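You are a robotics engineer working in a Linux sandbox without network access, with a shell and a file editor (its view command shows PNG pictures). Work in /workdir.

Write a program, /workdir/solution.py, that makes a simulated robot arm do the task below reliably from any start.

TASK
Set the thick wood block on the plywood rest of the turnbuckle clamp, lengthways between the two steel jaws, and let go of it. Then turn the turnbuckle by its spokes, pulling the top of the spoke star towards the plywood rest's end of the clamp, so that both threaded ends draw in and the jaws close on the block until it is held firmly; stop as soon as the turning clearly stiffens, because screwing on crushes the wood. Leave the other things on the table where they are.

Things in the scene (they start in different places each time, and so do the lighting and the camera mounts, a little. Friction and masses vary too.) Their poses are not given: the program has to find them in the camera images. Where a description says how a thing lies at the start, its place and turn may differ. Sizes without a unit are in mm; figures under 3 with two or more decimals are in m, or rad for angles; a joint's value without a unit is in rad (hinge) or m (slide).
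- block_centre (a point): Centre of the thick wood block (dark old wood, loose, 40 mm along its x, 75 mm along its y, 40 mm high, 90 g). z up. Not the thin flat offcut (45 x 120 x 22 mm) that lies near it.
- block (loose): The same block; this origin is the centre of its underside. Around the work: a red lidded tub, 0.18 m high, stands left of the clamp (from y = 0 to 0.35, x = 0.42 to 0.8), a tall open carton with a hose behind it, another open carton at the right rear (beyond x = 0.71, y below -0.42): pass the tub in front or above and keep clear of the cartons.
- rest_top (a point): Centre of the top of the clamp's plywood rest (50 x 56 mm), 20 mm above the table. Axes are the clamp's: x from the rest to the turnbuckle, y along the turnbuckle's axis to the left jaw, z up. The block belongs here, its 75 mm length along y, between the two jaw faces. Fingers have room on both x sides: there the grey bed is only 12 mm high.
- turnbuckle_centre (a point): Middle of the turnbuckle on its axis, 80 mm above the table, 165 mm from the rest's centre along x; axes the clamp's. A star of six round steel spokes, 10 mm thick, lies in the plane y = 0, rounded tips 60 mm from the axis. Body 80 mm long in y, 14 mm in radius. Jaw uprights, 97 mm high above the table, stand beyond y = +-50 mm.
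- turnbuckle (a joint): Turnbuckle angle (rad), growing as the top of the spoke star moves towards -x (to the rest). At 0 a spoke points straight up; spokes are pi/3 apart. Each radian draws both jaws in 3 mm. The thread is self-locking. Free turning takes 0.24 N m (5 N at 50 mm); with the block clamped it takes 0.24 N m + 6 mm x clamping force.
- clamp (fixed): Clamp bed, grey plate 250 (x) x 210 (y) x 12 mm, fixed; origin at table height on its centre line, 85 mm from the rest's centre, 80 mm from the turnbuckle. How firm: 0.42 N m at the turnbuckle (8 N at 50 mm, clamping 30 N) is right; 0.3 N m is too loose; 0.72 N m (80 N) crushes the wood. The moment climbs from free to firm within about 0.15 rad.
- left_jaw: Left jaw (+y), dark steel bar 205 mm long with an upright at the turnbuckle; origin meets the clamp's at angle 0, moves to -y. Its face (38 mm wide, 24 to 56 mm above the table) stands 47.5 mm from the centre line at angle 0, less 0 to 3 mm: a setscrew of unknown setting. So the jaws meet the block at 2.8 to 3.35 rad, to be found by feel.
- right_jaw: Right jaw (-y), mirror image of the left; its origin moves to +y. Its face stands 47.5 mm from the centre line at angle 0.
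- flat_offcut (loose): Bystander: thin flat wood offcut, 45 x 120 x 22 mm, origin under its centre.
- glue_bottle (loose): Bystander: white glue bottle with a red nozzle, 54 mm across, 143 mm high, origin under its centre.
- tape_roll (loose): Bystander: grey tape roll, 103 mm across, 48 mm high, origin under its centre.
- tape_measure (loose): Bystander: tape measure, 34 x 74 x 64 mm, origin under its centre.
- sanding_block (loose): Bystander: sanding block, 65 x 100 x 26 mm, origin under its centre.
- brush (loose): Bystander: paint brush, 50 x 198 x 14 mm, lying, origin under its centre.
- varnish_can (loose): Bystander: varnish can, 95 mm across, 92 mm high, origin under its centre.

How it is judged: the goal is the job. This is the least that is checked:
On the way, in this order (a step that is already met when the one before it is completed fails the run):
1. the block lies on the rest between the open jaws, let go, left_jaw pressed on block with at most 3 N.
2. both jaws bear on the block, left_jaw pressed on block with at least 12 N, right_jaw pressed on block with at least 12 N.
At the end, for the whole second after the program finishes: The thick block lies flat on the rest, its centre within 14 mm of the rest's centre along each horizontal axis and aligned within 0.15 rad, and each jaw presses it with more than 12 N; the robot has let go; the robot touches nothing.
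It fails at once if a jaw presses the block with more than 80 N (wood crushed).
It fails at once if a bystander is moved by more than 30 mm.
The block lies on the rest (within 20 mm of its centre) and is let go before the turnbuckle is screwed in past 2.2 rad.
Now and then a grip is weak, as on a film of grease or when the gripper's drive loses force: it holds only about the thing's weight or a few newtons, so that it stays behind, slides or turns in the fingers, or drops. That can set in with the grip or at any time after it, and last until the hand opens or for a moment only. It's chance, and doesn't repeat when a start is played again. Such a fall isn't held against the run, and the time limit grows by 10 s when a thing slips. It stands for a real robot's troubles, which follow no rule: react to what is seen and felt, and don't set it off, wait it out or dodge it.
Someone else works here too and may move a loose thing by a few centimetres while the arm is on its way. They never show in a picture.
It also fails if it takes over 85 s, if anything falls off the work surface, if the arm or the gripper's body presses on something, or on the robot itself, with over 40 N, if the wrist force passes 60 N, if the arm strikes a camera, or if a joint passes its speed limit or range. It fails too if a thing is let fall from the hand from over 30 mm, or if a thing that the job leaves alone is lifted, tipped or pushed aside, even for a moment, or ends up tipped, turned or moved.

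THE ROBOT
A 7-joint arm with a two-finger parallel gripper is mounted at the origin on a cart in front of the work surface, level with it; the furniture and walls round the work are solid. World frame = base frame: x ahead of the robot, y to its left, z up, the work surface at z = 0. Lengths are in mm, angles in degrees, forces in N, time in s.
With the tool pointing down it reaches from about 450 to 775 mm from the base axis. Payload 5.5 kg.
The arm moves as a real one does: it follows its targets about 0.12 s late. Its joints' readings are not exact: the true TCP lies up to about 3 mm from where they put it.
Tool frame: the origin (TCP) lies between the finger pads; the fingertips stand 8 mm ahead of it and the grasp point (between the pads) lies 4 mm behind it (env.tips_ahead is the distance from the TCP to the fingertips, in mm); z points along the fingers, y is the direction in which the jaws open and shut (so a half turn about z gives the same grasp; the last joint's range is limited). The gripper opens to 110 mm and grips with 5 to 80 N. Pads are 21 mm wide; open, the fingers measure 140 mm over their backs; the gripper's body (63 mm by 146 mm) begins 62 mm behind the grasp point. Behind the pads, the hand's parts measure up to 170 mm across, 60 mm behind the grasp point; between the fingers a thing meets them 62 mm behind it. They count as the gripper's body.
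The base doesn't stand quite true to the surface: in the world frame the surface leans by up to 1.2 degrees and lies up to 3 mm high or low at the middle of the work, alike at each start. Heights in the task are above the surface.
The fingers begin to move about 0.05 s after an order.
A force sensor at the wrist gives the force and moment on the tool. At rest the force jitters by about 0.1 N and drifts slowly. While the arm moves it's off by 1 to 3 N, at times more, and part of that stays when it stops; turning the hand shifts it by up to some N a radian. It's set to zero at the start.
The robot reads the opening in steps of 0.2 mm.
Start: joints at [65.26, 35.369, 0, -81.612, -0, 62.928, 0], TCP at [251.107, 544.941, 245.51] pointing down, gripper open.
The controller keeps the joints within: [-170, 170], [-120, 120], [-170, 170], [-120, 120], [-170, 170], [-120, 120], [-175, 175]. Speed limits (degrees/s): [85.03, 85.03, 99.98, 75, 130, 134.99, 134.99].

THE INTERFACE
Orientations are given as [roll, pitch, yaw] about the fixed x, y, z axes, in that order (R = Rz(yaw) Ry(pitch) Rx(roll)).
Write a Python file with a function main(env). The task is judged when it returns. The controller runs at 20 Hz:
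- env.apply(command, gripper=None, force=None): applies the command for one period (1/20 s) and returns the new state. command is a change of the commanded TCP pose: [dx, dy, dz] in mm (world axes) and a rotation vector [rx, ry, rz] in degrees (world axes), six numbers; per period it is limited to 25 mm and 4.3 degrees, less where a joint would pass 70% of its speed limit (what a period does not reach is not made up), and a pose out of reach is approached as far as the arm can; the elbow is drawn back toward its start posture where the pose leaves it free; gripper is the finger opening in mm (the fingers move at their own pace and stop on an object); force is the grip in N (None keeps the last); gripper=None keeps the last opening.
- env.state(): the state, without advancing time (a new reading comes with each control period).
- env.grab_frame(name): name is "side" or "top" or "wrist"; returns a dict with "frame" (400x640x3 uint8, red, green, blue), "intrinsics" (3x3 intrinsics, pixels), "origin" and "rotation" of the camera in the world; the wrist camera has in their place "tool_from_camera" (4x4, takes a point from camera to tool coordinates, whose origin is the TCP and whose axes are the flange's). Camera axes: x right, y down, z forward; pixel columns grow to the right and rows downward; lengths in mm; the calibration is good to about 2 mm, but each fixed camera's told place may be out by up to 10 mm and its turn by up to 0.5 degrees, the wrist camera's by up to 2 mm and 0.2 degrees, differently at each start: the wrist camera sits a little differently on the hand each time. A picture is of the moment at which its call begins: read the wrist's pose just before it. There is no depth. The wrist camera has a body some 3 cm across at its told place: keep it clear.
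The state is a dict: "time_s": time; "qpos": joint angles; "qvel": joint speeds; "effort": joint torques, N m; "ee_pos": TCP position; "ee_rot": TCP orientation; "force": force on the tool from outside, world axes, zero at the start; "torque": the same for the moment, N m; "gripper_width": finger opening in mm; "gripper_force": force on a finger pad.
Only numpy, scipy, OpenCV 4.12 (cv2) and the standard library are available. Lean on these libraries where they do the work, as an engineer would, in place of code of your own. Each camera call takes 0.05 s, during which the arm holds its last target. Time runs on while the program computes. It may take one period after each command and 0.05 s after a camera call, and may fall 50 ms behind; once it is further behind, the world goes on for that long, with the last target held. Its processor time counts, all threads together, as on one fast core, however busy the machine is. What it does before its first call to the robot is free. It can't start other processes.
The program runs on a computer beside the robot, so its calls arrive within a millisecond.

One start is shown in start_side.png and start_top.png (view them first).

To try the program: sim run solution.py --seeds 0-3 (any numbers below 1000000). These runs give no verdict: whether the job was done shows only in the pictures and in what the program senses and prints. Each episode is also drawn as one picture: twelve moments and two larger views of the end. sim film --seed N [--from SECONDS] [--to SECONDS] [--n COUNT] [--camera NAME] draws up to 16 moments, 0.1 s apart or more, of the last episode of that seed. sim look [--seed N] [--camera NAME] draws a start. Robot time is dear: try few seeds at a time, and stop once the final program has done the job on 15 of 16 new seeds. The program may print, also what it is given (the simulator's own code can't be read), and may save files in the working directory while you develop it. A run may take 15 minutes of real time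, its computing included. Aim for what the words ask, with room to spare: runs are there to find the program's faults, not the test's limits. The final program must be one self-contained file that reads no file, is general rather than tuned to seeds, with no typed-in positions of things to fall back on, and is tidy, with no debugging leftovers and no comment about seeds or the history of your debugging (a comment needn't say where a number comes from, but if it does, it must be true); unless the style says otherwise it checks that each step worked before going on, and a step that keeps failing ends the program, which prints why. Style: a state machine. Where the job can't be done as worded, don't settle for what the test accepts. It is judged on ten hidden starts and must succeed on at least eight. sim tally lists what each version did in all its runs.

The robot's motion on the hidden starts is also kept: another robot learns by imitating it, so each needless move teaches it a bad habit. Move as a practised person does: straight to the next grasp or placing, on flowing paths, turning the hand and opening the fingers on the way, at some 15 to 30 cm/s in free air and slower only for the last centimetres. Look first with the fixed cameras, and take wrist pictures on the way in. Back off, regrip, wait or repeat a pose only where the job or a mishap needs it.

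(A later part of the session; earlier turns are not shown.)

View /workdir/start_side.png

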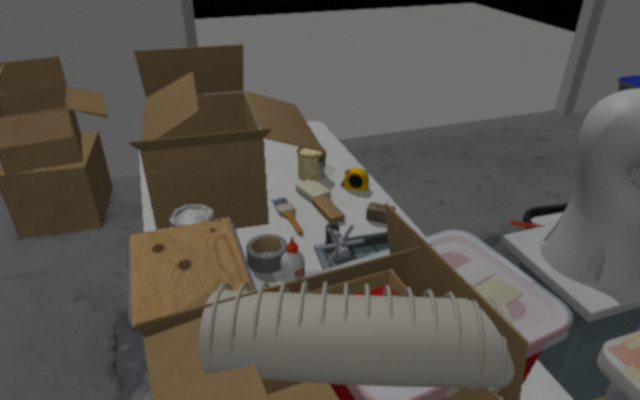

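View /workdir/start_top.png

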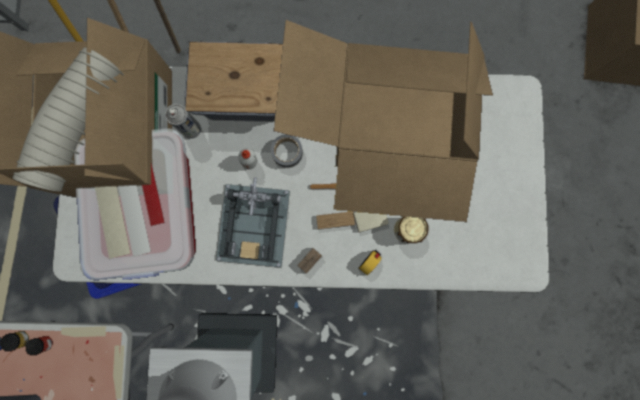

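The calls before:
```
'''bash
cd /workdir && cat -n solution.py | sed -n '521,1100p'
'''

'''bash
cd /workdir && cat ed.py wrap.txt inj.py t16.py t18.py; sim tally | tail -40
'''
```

```text
   521	    return block
   522	
   523	
   524	# ---------------------------------------------------------------------------------- planning
   525	
   526	# Fixed furniture to keep clear of: the tub's lid and the edges of the right carton's overhanging flap.
   527	FURNITURE = np.vstack([line((420, y, 180), (720, y, 180), 30) for y in (0, 50, 100)]
   528	                      + [line((587, -405, 195), end, 15) for end in ((572, -560, 195), (740, -405, 265))])
   529	# The parts of the clamp that stand high: spoke star, uprights, screw ends and jaws.
   530	CLAMP_PEAKS = HUB + np.vstack(
   531	    [60 * spoke_direction(np.arange(-90, 91, 20))]
   532	    + [radius * spoke_direction(np.arange(-90, 91, 45)) + (0, side * y, 0)
   533	       for side in (-1, 1) for radius, y in ((18, 62), (18, 82), (13, 96))]
   534	    + [[(SEAT[0] - HUB[0] + x, y, -20) for x in (-23, 23) for y in (-64, 64)]])
   535	# The hand above its fingers as rounded boxes (centre, half size, rounding): body, camera, flange, wrist.
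   536	HAND_SHAPES = np.array([[0, 0, -102, 32, 75, 38, 0], [-79, -5, -129, 0, 0, 0, 20],
   537	                        [0, 0, -195, 0, 0, 25, 55], [0, 0, -275, 0, 0, 0, 82]], float)
   538	HOVER, CARRY_HEIGHT = 95.0, 110.0           # back from the grasp; of the carried block's centre
   539	
   540	
   541	def clearance(poses, obstacles):
   542	    """Least distance between the hand, at each pose, and the obstacle points."""
   543	    local = (obstacles - poses[:, None, :3]) @ euler(poses[:, 3:])
   544	    outside = np.abs(local[:, :, None] - HAND_SHAPES[:, :3]) - HAND_SHAPES[:, 3:6]
   545	    distance = np.linalg.norm(np.maximum(outside, 0), axis=-1) + np.minimum(outside.max(-1), 0)
   546	    return (distance - HAND_SHAPES[:, 6]).min(axis=(1, 2))
   547	
   548	
   549	def strain(poses):
   550	    """Degrees by which poses go too near the elbow's or last joint's limit or a straight wrist."""
   551	    tool = euler(poses[:, 3:])
   552	    wrist = poses[:, :3] - 275.5 * tool[:, :, 2] - 360 * UP
   553	    bearing = np.degrees(np.arctan2(wrist[:, 1], wrist[:, 0]))
   554	    span = np.minimum(np.linalg.norm(wrist, axis=1), 819)
   555	    elbow = np.degrees(np.arccos((span ** 2 - 420 ** 2 - 400 ** 2) / (2 * 420 * 400)))
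   556	    forearm = np.degrees(np.arccos(wrist[:, 2] / span) + np.arccos((span ** 2 + 400 ** 2 - 420 ** 2) / (800 * span)))
   557	    local = euler(np.c_[0 * span, forearm, bearing]).transpose(0, 2, 1) @ tool
   558	    bend = np.degrees(np.arccos(np.clip(local[:, 2, 2], -1, 1)))
   559	    twist = np.degrees(np.arctan2(local[:, 1, 2], local[:, 0, 2]))
   560	    upright = bearing + 180 - poses[:, 5]
   561	    last = upright + wrap(np.degrees(np.arctan2(local[:, 2, 1], -local[:, 2, 0])) - upright)
   562	    return np.maximum([elbow - 118, 16 - bend, np.abs(twist) - 95, np.abs(last) - 160], 0).sum(0)
   563	
   564	
   565	def hover_over(grasp):
   566	    return shifted(grasp, -HOVER * euler(grasp[3:])[:, 2])
   567	
   568	
   569	def setting_pose(clamp, held, yaw, share=1.0):
   570	    """The hand pose that sets the held block on the rest, tilted by a share of what makes the block level."""
   571	    length, across = held.axes[:, 1], held.axes[:, np.abs(held.axes[1]).argmax()]
   572	    lean = wrap(np.degrees(np.arctan2(-length[2], length[0])), 180.0)
   573	    cant = -np.degrees(np.arcsin(across[2] * np.sign(across[1])))
   574	    turn = np.array([180 + share * np.clip(cant, -15, 15), share * np.clip(lean, -48, 48), yaw])
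   575	    lowest = (BLOCK_CORNERS @ (euler(turn) @ held.axes)[2]).min()
   576	    centre = clamp.to_world(SEAT - (lowest + BLOCK_HALF[2]) * UP)
   577	    return np.r_[centre - euler(turn) @ held.origin, turn]
   578	
   579	
   580	def obstacles_round(clamp):
   581	    return np.vstack([FURNITURE, clamp.to_world(CLAMP_PEAKS)])
   582	
   583	
   584	def plan_setting(clamp, held, yaw):
   585	    """The setting pose that levels the block as far as the room round the clamp allows."""
   586	    for share in np.linspace(1, 0, 7):
   587	        pose = setting_pose(clamp, held, yaw, share)
   588	        if clearance(pose[None], obstacles_round(clamp))[0] > 6 and strain(pose[None])[0] < 3:
   589	            break
   590	    return pose
   591	
   592	
   593	def squared(held):
   594	    """The held block once the pads have turned it to lie flat on them."""
   595	    length, across = unit(held.axes[:, 1] * (1, 0, 1)), np.array([0.0, 1.0, 0.0])
   596	    return Frame(held.origin * (1, 0, 1), np.c_[across, length, np.cross(across, length)])
   597	
   598	
   599	Grip = namedtuple("Grip", "yaw lean cant lift side")
   600	
   601	
   602	def plan_grasp(block, clamp, bystanders, now, earlier=None):
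   603	    """The grip that needs least turning and keeps the hand clear: (grip, hand pose, room in mm).
   604	
   605	    The hand may lean along the block, which leaves the pads flat on its sides, and if need be cant
   606	    sideways or grip higher. The grip's side is the hand's yaw against the clamp when setting down.
   607	    An earlier grip is kept if it is still good.
   608	    """
   609	    far = np.linalg.norm(now[:3] - block.origin) > 400
   610	    haste = 0.25 if far else 1.2        # turning costs little on a long way
   611	    directions = (1,) if abs(block.axes[2, 1]) < 0.9 else (0, 2)
   612	    headings = [np.degrees(np.arctan2(block.axes[1, i], block.axes[0, i])) for i in directions]
   613	    obstacles = obstacles_round(clamp)
   614	    top = block.to_world(BLOCK_CORNERS)[:, 2].max()
   615	    height = max(block.origin[2] + GRASP_HEIGHT, top - 22)
   616	
   617	    def effort(grip):
   618	        turning = haste * np.abs((180 + grip.cant, grip.lean, grip.yaw) - now[3:]) @ (4, 4, 1)
   619	        return turning + abs(clamp.yaw + grip.side - grip.yaw) + 5 * abs(grip.lean) + 24 * abs(grip.cant) + 4 * grip.lift
   620	
   621	    def appraise(grip):
   622	        grasp = np.r_[block.origin[:2], height + grip.lift, 180 + grip.cant, grip.lean, grip.yaw]
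   623	        held = Frame.of_hand(grasp).seeing(block)
   624	        setting = setting_pose(clamp, held, clamp.yaw + grip.side)
   625	        hover = hover_over(grasp)
   626	        start = np.r_[clamp.to_world(SEAT + 160 * UP), hover[3:]] if far else now
   627	        poses = np.vstack([np.linspace(grasp, hover, 4), np.linspace(hover, start, 5)[1:3], setting])
   628	        room = clearance(poses, obstacles).min()
   629	        least = min(room, clearance(poses[:2], bystanders).min() + 5) if len(bystanders) else room
   630	        slope = np.degrees(np.arcsin(min(abs(euler(setting[3:])[2] @ held.axes[:, 1]), 1)))
   631	        trouble = 25 * max(0, 16 - least) + 60 * max(0, 8 - least) + 40 * (strain(poses).max() + slope)
   632	        return trouble + 3 * abs(abs(setting[4]) - abs(grip.lean)), (grip, grasp, room)
   633	
   634	    if earlier is not None:
   635	        yaw = earlier.yaw + min((wrap(heading - earlier.yaw, 180.0) for heading in headings), key=abs)
   636	        trouble, plan = appraise(earlier._replace(yaw=yaw))
   637	        if trouble < 310:
   638	            return plan
   639	    yaws = [yaw for heading in headings for yaw in heading % 180 + np.array([-180, 0, 180]) if -60 < yaw < 320]
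   640	    leans = (0, 8, -8, 16, -16, 24, -24, 34, -34, 45, -45)
   641	    grips = starmap(Grip, product(yaws, leans, (0, 12, -12), (0, 5), (90, 270)))
   642	    best, least = None, np.inf
   643	    for grip in sorted(grips, key=effort):
   644	        if effort(grip) >= least:
   645	            break
   646	        trouble, plan = appraise(grip)
   647	        if effort(grip) + trouble < least:
   648	            best, least = plan, effort(grip) + trouble
   649	    return best
   650	
   651	
   652	def hook_path(angle):
   653	    """Where the pad's lower edge is, as (x, z) from the turnbuckle's axis, to bear on a spoke at this angle."""
   654	    sin, cos = np.sin(np.radians(angle)), np.cos(np.radians(angle))
   655	    if angle >= 0:      # the edge is on the shank
   656	        return np.array([SPOKE_RADIUS * cos - HOOK_RADIUS * sin, HOOK_RADIUS * cos + SPOKE_RADIUS * sin])
   657	    # The pad's face is on the tip, and rises a little faster than it so that friction helps.
   658	    depth = SPOKE_LENGTH - HOOK_RADIUS - 0.17 * angle
   659	    return np.array([SPOKE_RADIUS - SPOKE_LENGTH * sin, SPOKE_LENGTH * cos - depth])
   660	
   661	
   662	def hook_entry(angle):
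   663	    """Points, as in hook_path, that lead over a spoke's tip and down behind it."""
   664	    x, z = hook_path(angle)
   665	    tip_x, _, tip_z = SPOKE_LENGTH * spoke_direction(np.array(angle))
   666	    behind = max(x, tip_x + SPOKE_RADIUS) + 8
   667	    return [(behind - 4, tip_z + 19), (behind + 3, tip_z + 9), (behind, z)]
   668	
   669	
   670	def pull_moment(angle, pad_force, down_force):
   671	    """Moment on the turnbuckle, from the force on the pad's face and the drag along it."""
   672	    sin, cos = np.sin(np.radians(angle)), np.cos(np.radians(angle))
   673	    on_shank = pad_force * HOOK_RADIUS / cos
   674	    on_tip = pad_force * SPOKE_LENGTH * cos + down_force * (SPOKE_RADIUS - SPOKE_LENGTH * sin)
   675	    return (on_tip + ramp(angle, -4, 2) * (on_shank - on_tip)) / 1000
   676	
   677	
   678	# ------------------------------------------------------------------------------------ motion
   679	
   680	class Arm:
   681	    """Follows a list of (pose, speed) legs, which may be replaced at any time.
   682	
   683	    A lead point runs along the legs; the command is its moving average, which rounds the corners
   684	    and limits the acceleration.
   685	    """
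   686	
   687	    SMOOTHING = 5
   688	    LAG = np.array([0.023, 0.312, 0.365, 0.186, 0.073, 0.028, 0.013])  # share of each past command in the pose
   689	
   690	    def __init__(self, env):
   691	        self.env, self.state = env, env.state()
   692	        self.command = np.r_[self.state["ee_pos"], np.asarray(self.state["ee_rot"]) % 360]
   693	        self.command[4] = wrap(self.command[4])
   694	        self.sent = deque([self.command] * len(self.LAG), len(self.LAG))
   695	        self.opening, self.squeeze = OPEN, GRIP_FORCE
   696	        self.halt(self.command)
   697	
   698	    @property
   699	    def pose(self):
   700	        return np.r_[self.state["ee_pos"], self.command[3:] + wrap(self.state["ee_rot"] - self.command[3:])]
   701	
   702	    @property
   703	    def expected(self):
   704	        """Where the commands so far would have brought the arm, with nothing in its way."""
   705	        return self.LAG @ np.array(self.sent)
   706	
   707	    @property
   708	    def lead(self):
   709	        return self.leads[-1]
   710	
   711	    @property
   712	    def busy(self):
   713	        return bool(self.legs) or np.abs(self.command - self.lead).max() > 1e-3
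   714	
   715	    def halt(self, pose=None):
   716	        """Stop at once, by default where the arm is now."""
   717	        self.legs = []
   718	        self.leads = deque([self.pose if pose is None else pose] * self.SMOOTHING, self.SMOOTHING)
   719	
   720	    def follow(self, *legs):
   721	        self.legs = list(legs)
   722	
   723	    def tick(self):
   724	        lead, time_left = self.lead, PERIOD
   725	        while self.legs and time_left > 0:
   726	            goal, speed = self.legs[0]
   727	            gap = goal - lead
   728	            needed = max(np.linalg.norm(gap[:3]) / speed, np.linalg.norm(gap[3:] / TURN_RATES))
   729	            lead = self.legs.pop(0)[0] if needed <= time_left else lead + gap * time_left / needed
   730	            time_left -= needed
   731	        self.leads.append(lead)
   732	        target = np.mean(self.leads, axis=0)
   733	        turn = Rotation.from_matrix(euler(target[3:]) @ euler(self.command[3:]).T).as_rotvec(degrees=True)
   734	        step = np.r_[target[:3] - self.command[:3], turn]
   735	        share = 1 / max(1, np.linalg.norm(step[:3]) / 20, np.linalg.norm(turn) / 4)
   736	        before = self.state["time_s"]
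   737	        self.state = self.env.apply(share * step, gripper=self.opening, force=self.squeeze)
   738	        self.sent.extendleft([self.command] * (round((self.state["time_s"] - before) / PERIOD) - 1))
   739	        self.command = self.command + share * (target - self.command)
   740	        self.sent.appendleft(self.command)
   741	        self.make_up()
   742	
   743	    def make_up(self):
   744	        """Count motion that the controller cut off as not yet commanded."""
   745	        lost = self.pose - self.expected
   746	        if np.linalg.norm(self.state["force"]) < 4 and np.abs(lost / (1.5, 1.5, 1.5, 0.5, 0.5, 0.5)).max() > 1:
   747	            DBG("lost", lost.round(1))
   748	            self.command = self.command + lost / 2
   749	            self.sent = deque([pose + lost / 2 for pose in self.sent], len(self.LAG))
   750	
   751	    def wait(self, seconds):
   752	        for _ in range(round(seconds / PERIOD)):
   753	            self.tick()
   754	
   755	    def finish(self):
   756	        while self.busy:
   757	            self.tick()
   758	
   759	    def look(self):
   760	        state = self.env.state()
   761	        return View(self.env.grab_frame("wrist"), state)
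   762	
   763	    def distance_to(self, pose):
   764	        return np.linalg.norm(self.pose[:3] - pose[:3])
   765	
   766	
   767	def sweep(start, points, goal, speed):
   768	    """Legs through the points to the goal, with the hand turning evenly along the way."""
   769	    places = np.vstack([start[:3], *points, goal[:3]])
   770	    run = np.cumsum(np.linalg.norm(np.diff(places, axis=0), axis=1) + 1e-6)
   771	    return [(np.r_[place, start[3:] + (goal[3:] - start[3:]) * done / run[-1]], speed)
   772	            for place, done in zip(places[1:], run)]
   773	
   774	
   775	# ----------------------------------------------------------------------------------- the job
   776	
   777	class Job:
   778	    """The state machine: each state does its step, checks it and returns the next state."""
   779	
   780	    MAX_PICKS = 5
   781	    PAST_TUB = np.array([435.0, 190.0, 245.0])      # above the tub's front edge, within the arm's reach
   782	
   783	    def __init__(self, env):
   784	        self.surveyor = Surveyor()
   785	        self.env, self.arm = env, Arm(env)
   786	        self.tracker = self.bystanders = self.block = self.grip = self.grasp_pose = self.room = self.held = None
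   787	        self.picks = self.snags = 0
   788	        self.seat_shift = np.zeros(3)
   789	        self.turned = 0.0           # turnbuckle angle at which the spoke being pulled stands upright
   790	        self.spoke = 0.0            # that spoke's angle from upright
   791	        self.free_moments = []
   792	        self.idle_force = deque([0.0], 5)
   793	
   794	    @property
   795	    def clamp(self):
   796	        return self.tracker.frame
   797	
< truncated lines 278-305 >
... if self.tracker.fixes:
   826	                break
   827	        # The top camera is out by about as much for the other things as for the clamp.
   828	        self.bystanders = self.bystanders + self.clamp.origin - rough
   829	        self.block = Frame(self.block.origin + self.clamp.origin - rough, self.block.axes)
   830	        return self.reach
   831	
   832	    def measure_clamp(self, view, block):
   833	        worked = self.tracker.update(view, block)
   834	        self.arm.tick()
   835	        if worked:
   836	            self.tracker.read_spokes(view)
   837	            self.arm.tick()
   838	        DBG("clamp", worked, getattr(self.tracker, "dbg", None), self.tracker.PHASES[self.tracker.phase_votes.argmax()], self.tracker.fixes and round(self.tracker.angle), np.round(np.array(self.tracker.fixes)/JAW_TRAVEL))
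   839	        return worked
   840	
   841	    @property
   842	    def setting_yaw(self):
   843	        return self.clamp.yaw + self.grip.side
   844	
   845	    def aim(self, block):
   846	        self.block = block
   847	        self.grip, self.grasp_pose, self.room = plan_grasp(block, self.clamp, self.bystanders, self.arm.lead, self.grip)
   848	        DBG("plan", self.grasp_pose.round(1), self.grip.side, round(self.room))
   849	
   850	    def descend(self):
   851	        """Line up above the block, then go down along the fingers, slowly for the last centimetres."""
   852	        grasp = self.grasp_pose
   853	        axis = euler(grasp[3:])[:, 2]
   854	        height = (grasp[:3] - self.arm.lead[:3]) @ axis
   855	        lined_up = np.clip(height - 25, 40, HOVER)
   856	        self.arm.follow((shifted(grasp, -lined_up * axis), FAST if height > HOVER else BRISK),
   857	                        (shifted(grasp, -32 * axis), 120.0), (grasp, GENTLE))
   858	
   859	    def reach(self):
   860	        """Close in on the block, following it in wrist pictures in case it is moved."""
   861	        arm = self.arm
   862	        self.picks += 1
   863	        if self.picks > self.MAX_PICKS:
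   864	            raise Failure("the block could not be brought onto the rest")
   865	        marks = [mark for mark in (175, 115) if arm.distance_to(self.grasp_pose) > mark - 25] + [60]
   866	        for mark in marks:
   867	            while arm.busy and arm.distance_to(self.grasp_pose) > mark:
   868	                arm.tick()
   869	            if mark < 120:
   870	                arm.opening = PRE_GRASP
   871	            block = locate_resting(self.tracker.masking(arm.look(), self.block), self.block, 90)
   872	            if block is None and mark < 120:
   873	                arm.halt(arm.command)
   874	                return self.search
   875	            arm.tick()
   876	            if block is not None:
   877	                if mark == marks[-1] and len(marks) < 6 and np.linalg.norm(block.origin - self.block.origin) > 10:
   878	                    marks.append(52)
   879	                self.aim(block)
   880	                self.descend()
   881	        if self.room < -2:
   882	            arm.halt(arm.command)
   883	            raise Failure("there is no room for the hand round the block")
   884	        return self.grasp
   885	
   886	    def grasp(self):
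   887	        arm = self.arm
   888	        calm = arm.state["force"]
   889	        while arm.busy:
   890	            arm.tick()
   891	            if np.linalg.norm(arm.state["force"] - calm) > 8:
   892	                arm.halt()
   893	                if arm.distance_to(self.grasp_pose) > 10:
   894	                    return self.search
   895	        # A block that must roll to fit the pads is gripped lightly until it is off its support.
   896	        square = np.abs(Frame.of_hand(arm.pose).seeing(self.block).axes[1]).max() > np.cos(np.radians(6))
   897	        arm.opening, arm.squeeze = 0.0, GRIP_FORCE if square else 1.5 * LIGHT_GRIP
   898	        for _ in range(16):
   899	            arm.tick()
   900	            if arm.state["gripper_force"] > 0.6 * arm.squeeze and self.holding():
   901	                break
   902	        DBG("grip", arm.state["gripper_width"], arm.state["gripper_force"], arm.state["force"])
   903	        if not self.holding():
   904	            return self.search
   905	        self.held = Frame.of_hand(arm.pose).seeing(self.block)
   906	        if arm.state["gripper_width"] < 2 * BLOCK_HALF[0] + 2:
   907	            self.held = squared(self.held)
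   908	        return self.carry
   909	
   910	    def holding(self):
   911	        return 37 < self.arm.state["gripper_width"] < 53
   912	
   913	    def in_hand(self):
   914	        return Frame.of_hand(self.arm.pose).carrying(self.held)
   915	
   916	    def move_holding(self, arrived):
   917	        """Go on until arrived() is true; stops and returns False if the block leaves the fingers."""
   918	        arm, unloaded = self.arm, 0
   919	        while arm.busy and not arrived():
   920	            self.block = self.in_hand()
   921	            arm.tick()
   922	            unloaded = unloaded + 1 if arm.state["gripper_force"] == 0 else 0
   923	            if unloaded > 2 or not self.holding():
   924	                arm.halt(shifted(arm.command, max(arm.pose[2] - arm.command[2], 0) * UP))
   925	                return False
   926	        return True
   927	
   928	    def setting(self):
   929	        return shifted(plan_setting(self.clamp, self.held, self.setting_yaw), self.seat_shift)
   930	
   931	    def carry(self):
   932	        """Lift the block and take it over the jaw to above the rest."""
   933	        arm = self.arm
   934	        rise = self.clamp.origin[2] + CARRY_HEIGHT - self.in_hand().origin[2]
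   935	        axis = euler(arm.lead[3:])[:, 2]
   936	        lifted = shifted(arm.lead, max(rise - 15, 10) * axis / axis[2])
   937	        above = shifted(self.setting(), (CARRY_HEIGHT - SEAT[2]) * UP)
   938	        crest = np.r_[lifted[:2] + 0.2 * (above[:2] - lifted[:2]), above[2]]
   939	        ready = shifted(above, -12 * UP)
   940	        arm.follow((lifted, 200.0), *sweep(lifted, [crest], above, FAST), (ready, GENTLE))
   941	        off_support = arm.pose[2] + 8
   942	        held = self.move_holding(lambda: arm.pose[2] > off_support)
   943	        arm.squeeze = GRIP_FORCE
   944	        if not (held and self.move_holding(lambda: not arm.legs and np.abs(arm.pose - ready).max() < 12)):
   945	            return self.search
   946	        return self.align
   947	
   948	    def align(self):
   949	        """One picture shows both how the block sits in the hand and where the jaws are."""
   950	        arm = self.arm
   951	        view = arm.look()
   952	        block = locate_held(view, view.hand.carrying(self.held))
   953	        if block is not None:
   954	            self.held = view.hand.seeing(block)
   955	            length = self.clamp.seeing(block).axes[:, 1]
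   956	            if self.snags and abs(length[2]) > 0.07:    # a jaw has pushed one end up: aim further from it
   957	                self.seat_shift = self.seat_shift - 2.5 * np.sign(length[1] * length[2]) * self.clamp.axes[:, 1]
   958	        arm.tick()
   959	        self.measure_clamp(view, view.hand.carrying(self.held))
   960	        if not self.tracker.fixes:
   961	            raise Failure("the wrist camera does not find the clamp")
   962	        return self.place
   963	
   964	    def place(self):
   965	        """Lower the block between the jaws until the rest bears it, then let go."""
   966	        arm = self.arm
   967	        setting = self.setting()
   968	        DBG("setting", setting.round(1), self.held.origin.round(1))
   969	        arm.follow((shifted(setting, 48 * UP), 100.0), (shifted(setting, 12 * UP), 90.0),
   970	                   (shifted(setting, 3 * UP), GENTLE), (shifted(setting, -9 * UP), 20.0))
   971	        forces = [arm.state["force"][2]]
   972	
   973	        def height():
   974	            return arm.pose[2] - setting[2]
   975	
   976	        def borne():
   977	            forces.append(arm.state["force"][2])
   978	            if height() < 26:   # the arm is stiff: a light grip lets the block slide and settle rather than jam
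   979	                arm.squeeze = LIGHT_GRIP
   980	            load = forces[-1] - np.median(forces)
   981	            return load > 2.2 if height() < 4 else load > 6 and height() > 24 and self.snags < 2
   982	
   983	        if not self.move_holding(borne):
   984	            return self.search
   985	        arm.halt()
   986	        DBG("placed", (arm.pose - setting).round(1), arm.state["force"])
   987	        if height() > 20:       # caught on a jaw
   988	            self.snags += 1
   989	            arm.follow((shifted(setting, 55 * UP), BRISK))
   990	            return self.align if self.move_holding(lambda: False) else self.search
   991	        arm.opening = OPEN
   992	        arm.wait(0.15)
   993	        arm.squeeze = GRIP_FORCE
   994	        self.block = self.clamp.carrying(Frame.level(SEAT, 0))
   995	        return self.inspect
   996	
   997	    def hook_pose(self, x, z):
   998	        """The hand pose with the far pad's lower edge at (x, z) from the turnbuckle's axis."""
   999	        place = self.clamp.to_world(HUB + (x - OPEN / 2, 0, z + TIPS_AHEAD))
  1000	        return np.r_[place, 180, 0, self.setting_yaw]
  1001	
  1002	    def seated(self, block, tolerance):
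  1003	        if block is None:
  1004	            return False
  1005	        seat = self.clamp.seeing(block)
  1006	        DBG("seat", (seat.origin - SEAT).round(1), round(wrap(seat.yaw, 180), 1), seat.axes[2, 1].round(2))
  1007	        return (np.abs(seat.origin - SEAT).max() < tolerance and abs(wrap(seat.yaw, 180)) < 8
  1008	                and abs(seat.axes[2, 1]) < np.sin(np.radians(11)))
  1009	
  1010	    def inspect(self):
  1011	        """On the way to the turnbuckle, check the block's seat and read the spokes."""
  1012	        arm = self.arm
  1013	        risen = shifted(arm.lead, 45 * UP)
  1014	        over_star = self.hook_pose(35, 76)
  1015	        arm.follow((risen, 200.0), *sweep(risen, [self.hook_pose(-85, 55)[:3], self.hook_pose(-45, 76)[:3]], over_star, 220.0))
  1016	        while arm.pose[2] < risen[2] + 15:
  1017	            arm.tick()
  1018	        views = [arm.look()]
  1019	        while arm.legs or arm.distance_to(over_star) > 20:
  1020	            arm.tick()
  1021	        views.append(arm.look())
  1022	        self.measure_clamp(views[1], self.block)
  1023	        if not self.seated(locate_seated([self.tracker.masking(view, self.block) for view in views], self.block), 10):
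  1024	            return self.search
  1025	        if not self.tracker.phase_votes.any():
  1026	            raise Failure("the wrist camera does not find the spokes")
  1027	        self.spoke = wrap(self.tracker.angle + 15, 60.0) - 15
  1028	        self.turned = self.tracker.angle - self.spoke
  1029	        return self.hook
  1030	
  1031	    def hook(self):
  1032	        """Bring the far finger over the next spoke's tip and down behind it."""
  1033	        arm = self.arm
  1034	        if self.turned + self.spoke > LAST_TOUCH + 15:
  1035	            raise Failure("the turnbuckle does not stiffen where the jaws should meet the block")
  1036	        arm.legs += [(self.hook_pose(*point), 115.0) for point in hook_entry(self.spoke)]
  1037	        while arm.legs:
  1038	            arm.tick()
  1039	        return self.pull
  1040	
  1041	    def pulling(self, speed):
  1042	        """Pull the spoke to the stroke's end; yields the moment above free turning in each period of contact."""
  1043	        arm = self.arm
  1044	        arm.follow(*[(self.hook_pose(*hook_path(angle)), speed) for angle in np.linspace(self.spoke, STROKE_END, 20)])
  1045	        angles = np.arange(-60.0, 61.0, 3.0)
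  1046	        along = [-hook_path(angle)[0] for angle in angles]
  1047	        free = np.median(self.free_moments) if len(self.free_moments) > 4 else FREE_MOMENT
  1048	        while arm.busy:
  1049	            arm.tick()
  1050	            pad_force = 2 * arm.state["gripper_force"]      # the reading is the mean of the two pads
  1051	            if pad_force < 0.3:
  1052	                self.idle_force.append(arm.state["force"][2])
  1053	                continue
  1054	            edge = self.clamp.to_local(arm.pose[:3])[0] - HUB[0] + OPEN / 2
  1055	            self.spoke = float(np.interp(-edge, along, angles))
  1056	            moment = pull_moment(self.spoke, pad_force, np.median(self.idle_force) - arm.state["force"][2])
  1057	            DBG("M %.1f %.1f %.3f free %.3f" % (self.spoke, self.turned + self.spoke, moment, free), (arm.state["force"] @ self.clamp.axes).round(1), round(pad_force, 2))
  1058	            yield moment, moment - free
  1059	
  1060	    def pull(self):
  1061	        """One stroke: brisk while the jaws are known to be clear of the block, else slow enough to feel them."""
  1062	        arm = self.arm
  1063	        clear = self.turned + STROKE_END < FIRST_TOUCH - 5
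  1064	        felt = 0
  1065	        for felt, (moment, extra) in enumerate(self.pulling(GENTLE if clear else FEEL), 1):
  1066	            if felt <= 3:       # the knock of setting the turnbuckle going
  1067	                continue
  1068	            if extra > (FIRM if clear else STIFFER):
  1069	                arm.halt(arm.expected)
  1070	                return self.tighten
  1071	            if clear and abs(self.spoke) < 15:
  1072	                self.free_moments.append(moment)
  1073	        if not felt:
  1074	            raise Failure("the finger missed the spoke")
  1075	        return self.next_spoke
  1076	
  1077	    def next_spoke(self):
  1078	        self.arm.follow((self.hook_pose(*hook_path(STROKE_END) + (8, 19)), 115.0))
  1079	        self.turned, self.spoke = self.turned + 60, STROKE_END - 60
  1080	        return self.hook
  1081	
  1082	    def tighten(self):
  1083	        """Creep on until the moment says that the block is held firmly."""
  1084	        for felt, (_, extra) in enumerate(self.pulling(CREEP)):
  1085	            if extra > FIRM:
  1086	                self.arm.halt()
  1087	                return self.leave
  1088	            if extra < STIFFER / 2 and felt > 12:       # a false alarm
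  1089	                return self.pull
  1090	        return self.next_spoke
  1091	
  1092	    def leave(self):
  1093	        """Take the finger off the spoke, and check that it was the block that stopped the turning."""
  1094	        arm = self.arm
  1095	        back = shifted(arm.lead, self.clamp.axes @ (5, 0, 4))
  1096	        arm.follow((back, GENTLE), (shifted(back, 50 * UP), BRISK))
  1097	        arm.finish()
  1098	        angle = self.turned + self.spoke
  1099	        if angle < FIRST_TOUCH - 10:
  1100	            raise Failure(f"the turnbuckle stiffened at {angle:.0f} degrees, before the jaws can have met the block")
```

```text
s=open('solution.py').read()
def rep(a,b):
    global s
    assert s.count(a)==1,(a,s.count(a)); s=s.replace(a,b)
def between(a,b,new):
    global s
    i=s.index(a);j=s.index(b,i);s=s[:i]+new+s[j:]
def save(): open('solution.py','w').write(s); open('dev.py','w').write(s+open('wrap.txt').read())

import pickle, time as _t, traceback
_main = main
class Rec:
    def __init__(s, env): s.env, s.log, s.frames, s.txt, s.tips_ahead = env, [], [], [], env.tips_ahead; s.s=None; s.cpu=_t.process_time(); s.n=0
    def state(s): s.s = s.env.state(); s.cpu=_t.process_time(); return s.s
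    def apply(s, c, gripper=None, force=None):
        cpu=_t.process_time()-s.cpu
        gripper=INJECT(s,gripper)
        s.s = s.env.apply(c, gripper=gripper, force=force); s.log.append((np.array(c), gripper, s.s, cpu)); s.cpu=_t.process_time(); return s.s
    def grab_frame(s, n):
        f = s.env.grab_frame(n); s.frames.append((n, s.s, f)); s.cpu=_t.process_time(); return f
def INJECT(s,g): return g
def main(env):
    global DBG
    np.set_printoptions(precision=2, suppress=True, linewidth=200)
    r = Rec(env)
    def DBG(*a): r.txt.append((r.s["time_s"],a))
    try: _main(r)
    except BaseException: print(traceback.format_exc()[-600:])
    txt=["%.2f "%t+" ".join(map(str,a)) for t,a in r.txt]
    name='d/r_%d'%(_t.time()*1000%1e10)
    for _ in range(3):
        try: pickle.dump(dict(log=r.log, frames=r.frames, txt=txt), open(name+'.pkl','wb'));break
        except Exception as e: print(e)
    open(name+'.txt','w').write("\n".join(txt)+"\n")
    print(name, 'T=%.1f'%r.s['time_s'], 'slow:', [(round(s['time_s'],2), round(c*1000)) for _,_,s,c in r.log if c>0.06])
    print("\n".join(l for l in txt if l.split()[1] not in ('M','H','lost','STATE','fit')))
import sys
mode=sys.argv[1]
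cond={'lift':"z>33",'table':"z>95",'mid':"z>100 and y>s.y0+90",'clamp':"z>95 and s.job.clamp.to_local(s.s['ee_pos'])[1]>-75",'none':'False'}[mode]
extra=sys.argv[2] if len(sys.argv)>2 else ''
open('devi.py','w').write(open('dev.py').read()+f'''
_init=Job.__init__
def init(self,env): _init(self,env); env.job=self
Job.__init__=init
def INJECT(s,g):
    if g==0 and s.n==0: s.n=1; s.y0=s.s['ee_pos'][1]
    x,y,z=s.s['ee_pos']
    if s.n==1 and ({cond}): s.n=2; DBG('INJECT',s.s['ee_pos'])
    if 2<=s.n<5:
        s.n+=1
        return 44. if g==0 else g
    return g
{extra}
''')
from solution import *
import solution,pickle,time,glob,re
np.set_printoptions(precision=1,suppress=True,linewidth=200)
for fn in sorted(glob.glob('d/r_*.pkl')):
    o=pickle.load(open(fn,'rb'));tx=o['txt']
    for i,l in enumerate(tx):
        if 'STATE align' in l:
            t=float(l.split()[0]);n,s,f=[x for x in o['frames'] if abs(x[1]['time_s']-t)<.01][0];v=View(f,s)
            num=lambda l:np.array(re.findall(r'-?\d+\.?\d*',l[l.rindex('['):l.rindex(']')]),float)
            g=num([x for x in tx[:i] if ' plan ' in x][-1]);c=num([x.split('))')[0] for x in tx[:i] if ' clamp True' in x][-1])
            C=Frame.level(c[:3],c[3]);h=Frame.of_hand(g).seeing(Frame.level(g[:3]-[0,0,7],g[5]-90));e=v.hand.carrying(h);out=[]
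            for vv in (v,):
                log=[];solution.DBG=lambda *a:log.append(a[-1]);b=locate_held(vv,e);out.append((b and (v.hand.seeing(b).origin-h.origin,round(np.degrees(np.arccos(min(1,e.seeing(b).axes[1,1]))))),np.array(log[:4])*100))
            print(fn[4:14],g[3:5],*out)
from solution import *
import solution,pickle,time,glob,re
np.set_printoptions(precision=0,suppress=True,linewidth=200)
for fn in sorted(glob.glob('d/r_*.pkl'))[2:]:
    o=pickle.load(open(fn,'rb'));tx=o['txt'];out=[]
    for l in tx:
        m=re.match(r'(\S+) fit 3 \[(.*?)\] (\S+) .*\] (\S+)',l)
        if m and float(m[4])>.85:
            p=np.array(m[2].split(),float)
            if p[2]>60: continue
            fr=[x for x in o['frames'] if abs(x[1]['time_s']-float(m[1]))<.011 and x[0]=='wrist']
            if not fr: continue
            v=View(fr[0][2],fr[0][1]);log=[];solution.DBG=lambda *a:log.append(a[-1]);t=time.process_time();b=locate_resting(v,Frame.level(p+[12,-15,0],float(m[3])),90)
            out.append('%s>%s(%d,%dms,%s)'%(m[4][2:4],str(max(log or [0]))[2:4],len(log),(time.process_time()-t)*1000,b and round(np.linalg.norm(b.origin-p),1)))
    print(fn[4:14],*out)
version 1, p0.py: 2 runs, on seeds 0-1; peak wrist force 0 N, highest fall 0 mm, largest shift of a thing to be left alone 2 mm
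version 2, p1.py: 1 runs, on seeds 25; peak wrist force 3 N, highest fall 0 mm, largest shift of a thing to be left alone 3 mm
version 3, dev.py: 1 runs, on seeds 0; peak wrist force 27 N, highest fall 0 mm, largest shift of a thing to be left alone 4 mm
version 4, dev.py: 3 runs, on seeds 0-2; peak wrist force 47 N, highest fall 0 mm, largest shift of a thing to be left alone 4 mm
version 5, dev.py: 2 runs, on seeds 1-2; peak wrist force 43 N, highest fall 1 mm, largest shift of a thing to be left alone 4 mm
version 6, dev.py: 4 runs, on seeds 1,8-9,23; peak wrist force 50 N, highest fall 0 mm, largest shift of a thing to be left alone 4 mm
version 7, dev.py: 4 runs, on seeds 8,13,23,25; peak wrist force 12 N, highest fall 0 mm, largest shift of a thing to be left alone 4 mm
version 8, devi.py: 1 runs, on seeds 3; peak wrist force 10 N, highest fall 3 mm, largest shift of a thing to be left alone 4 mm
version 9, devi.py: 1 runs, on seeds 4; peak wrist force 12 N, highest fall 54 mm, largest shift of a thing to be left alone 4 mm
version 10, devi.py: 1 runs, on seeds 5; peak wrist force 62 N, highest fall 18 mm, largest shift of a thing to be left alone 4 mm
The program as it stands hasn't run.
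```

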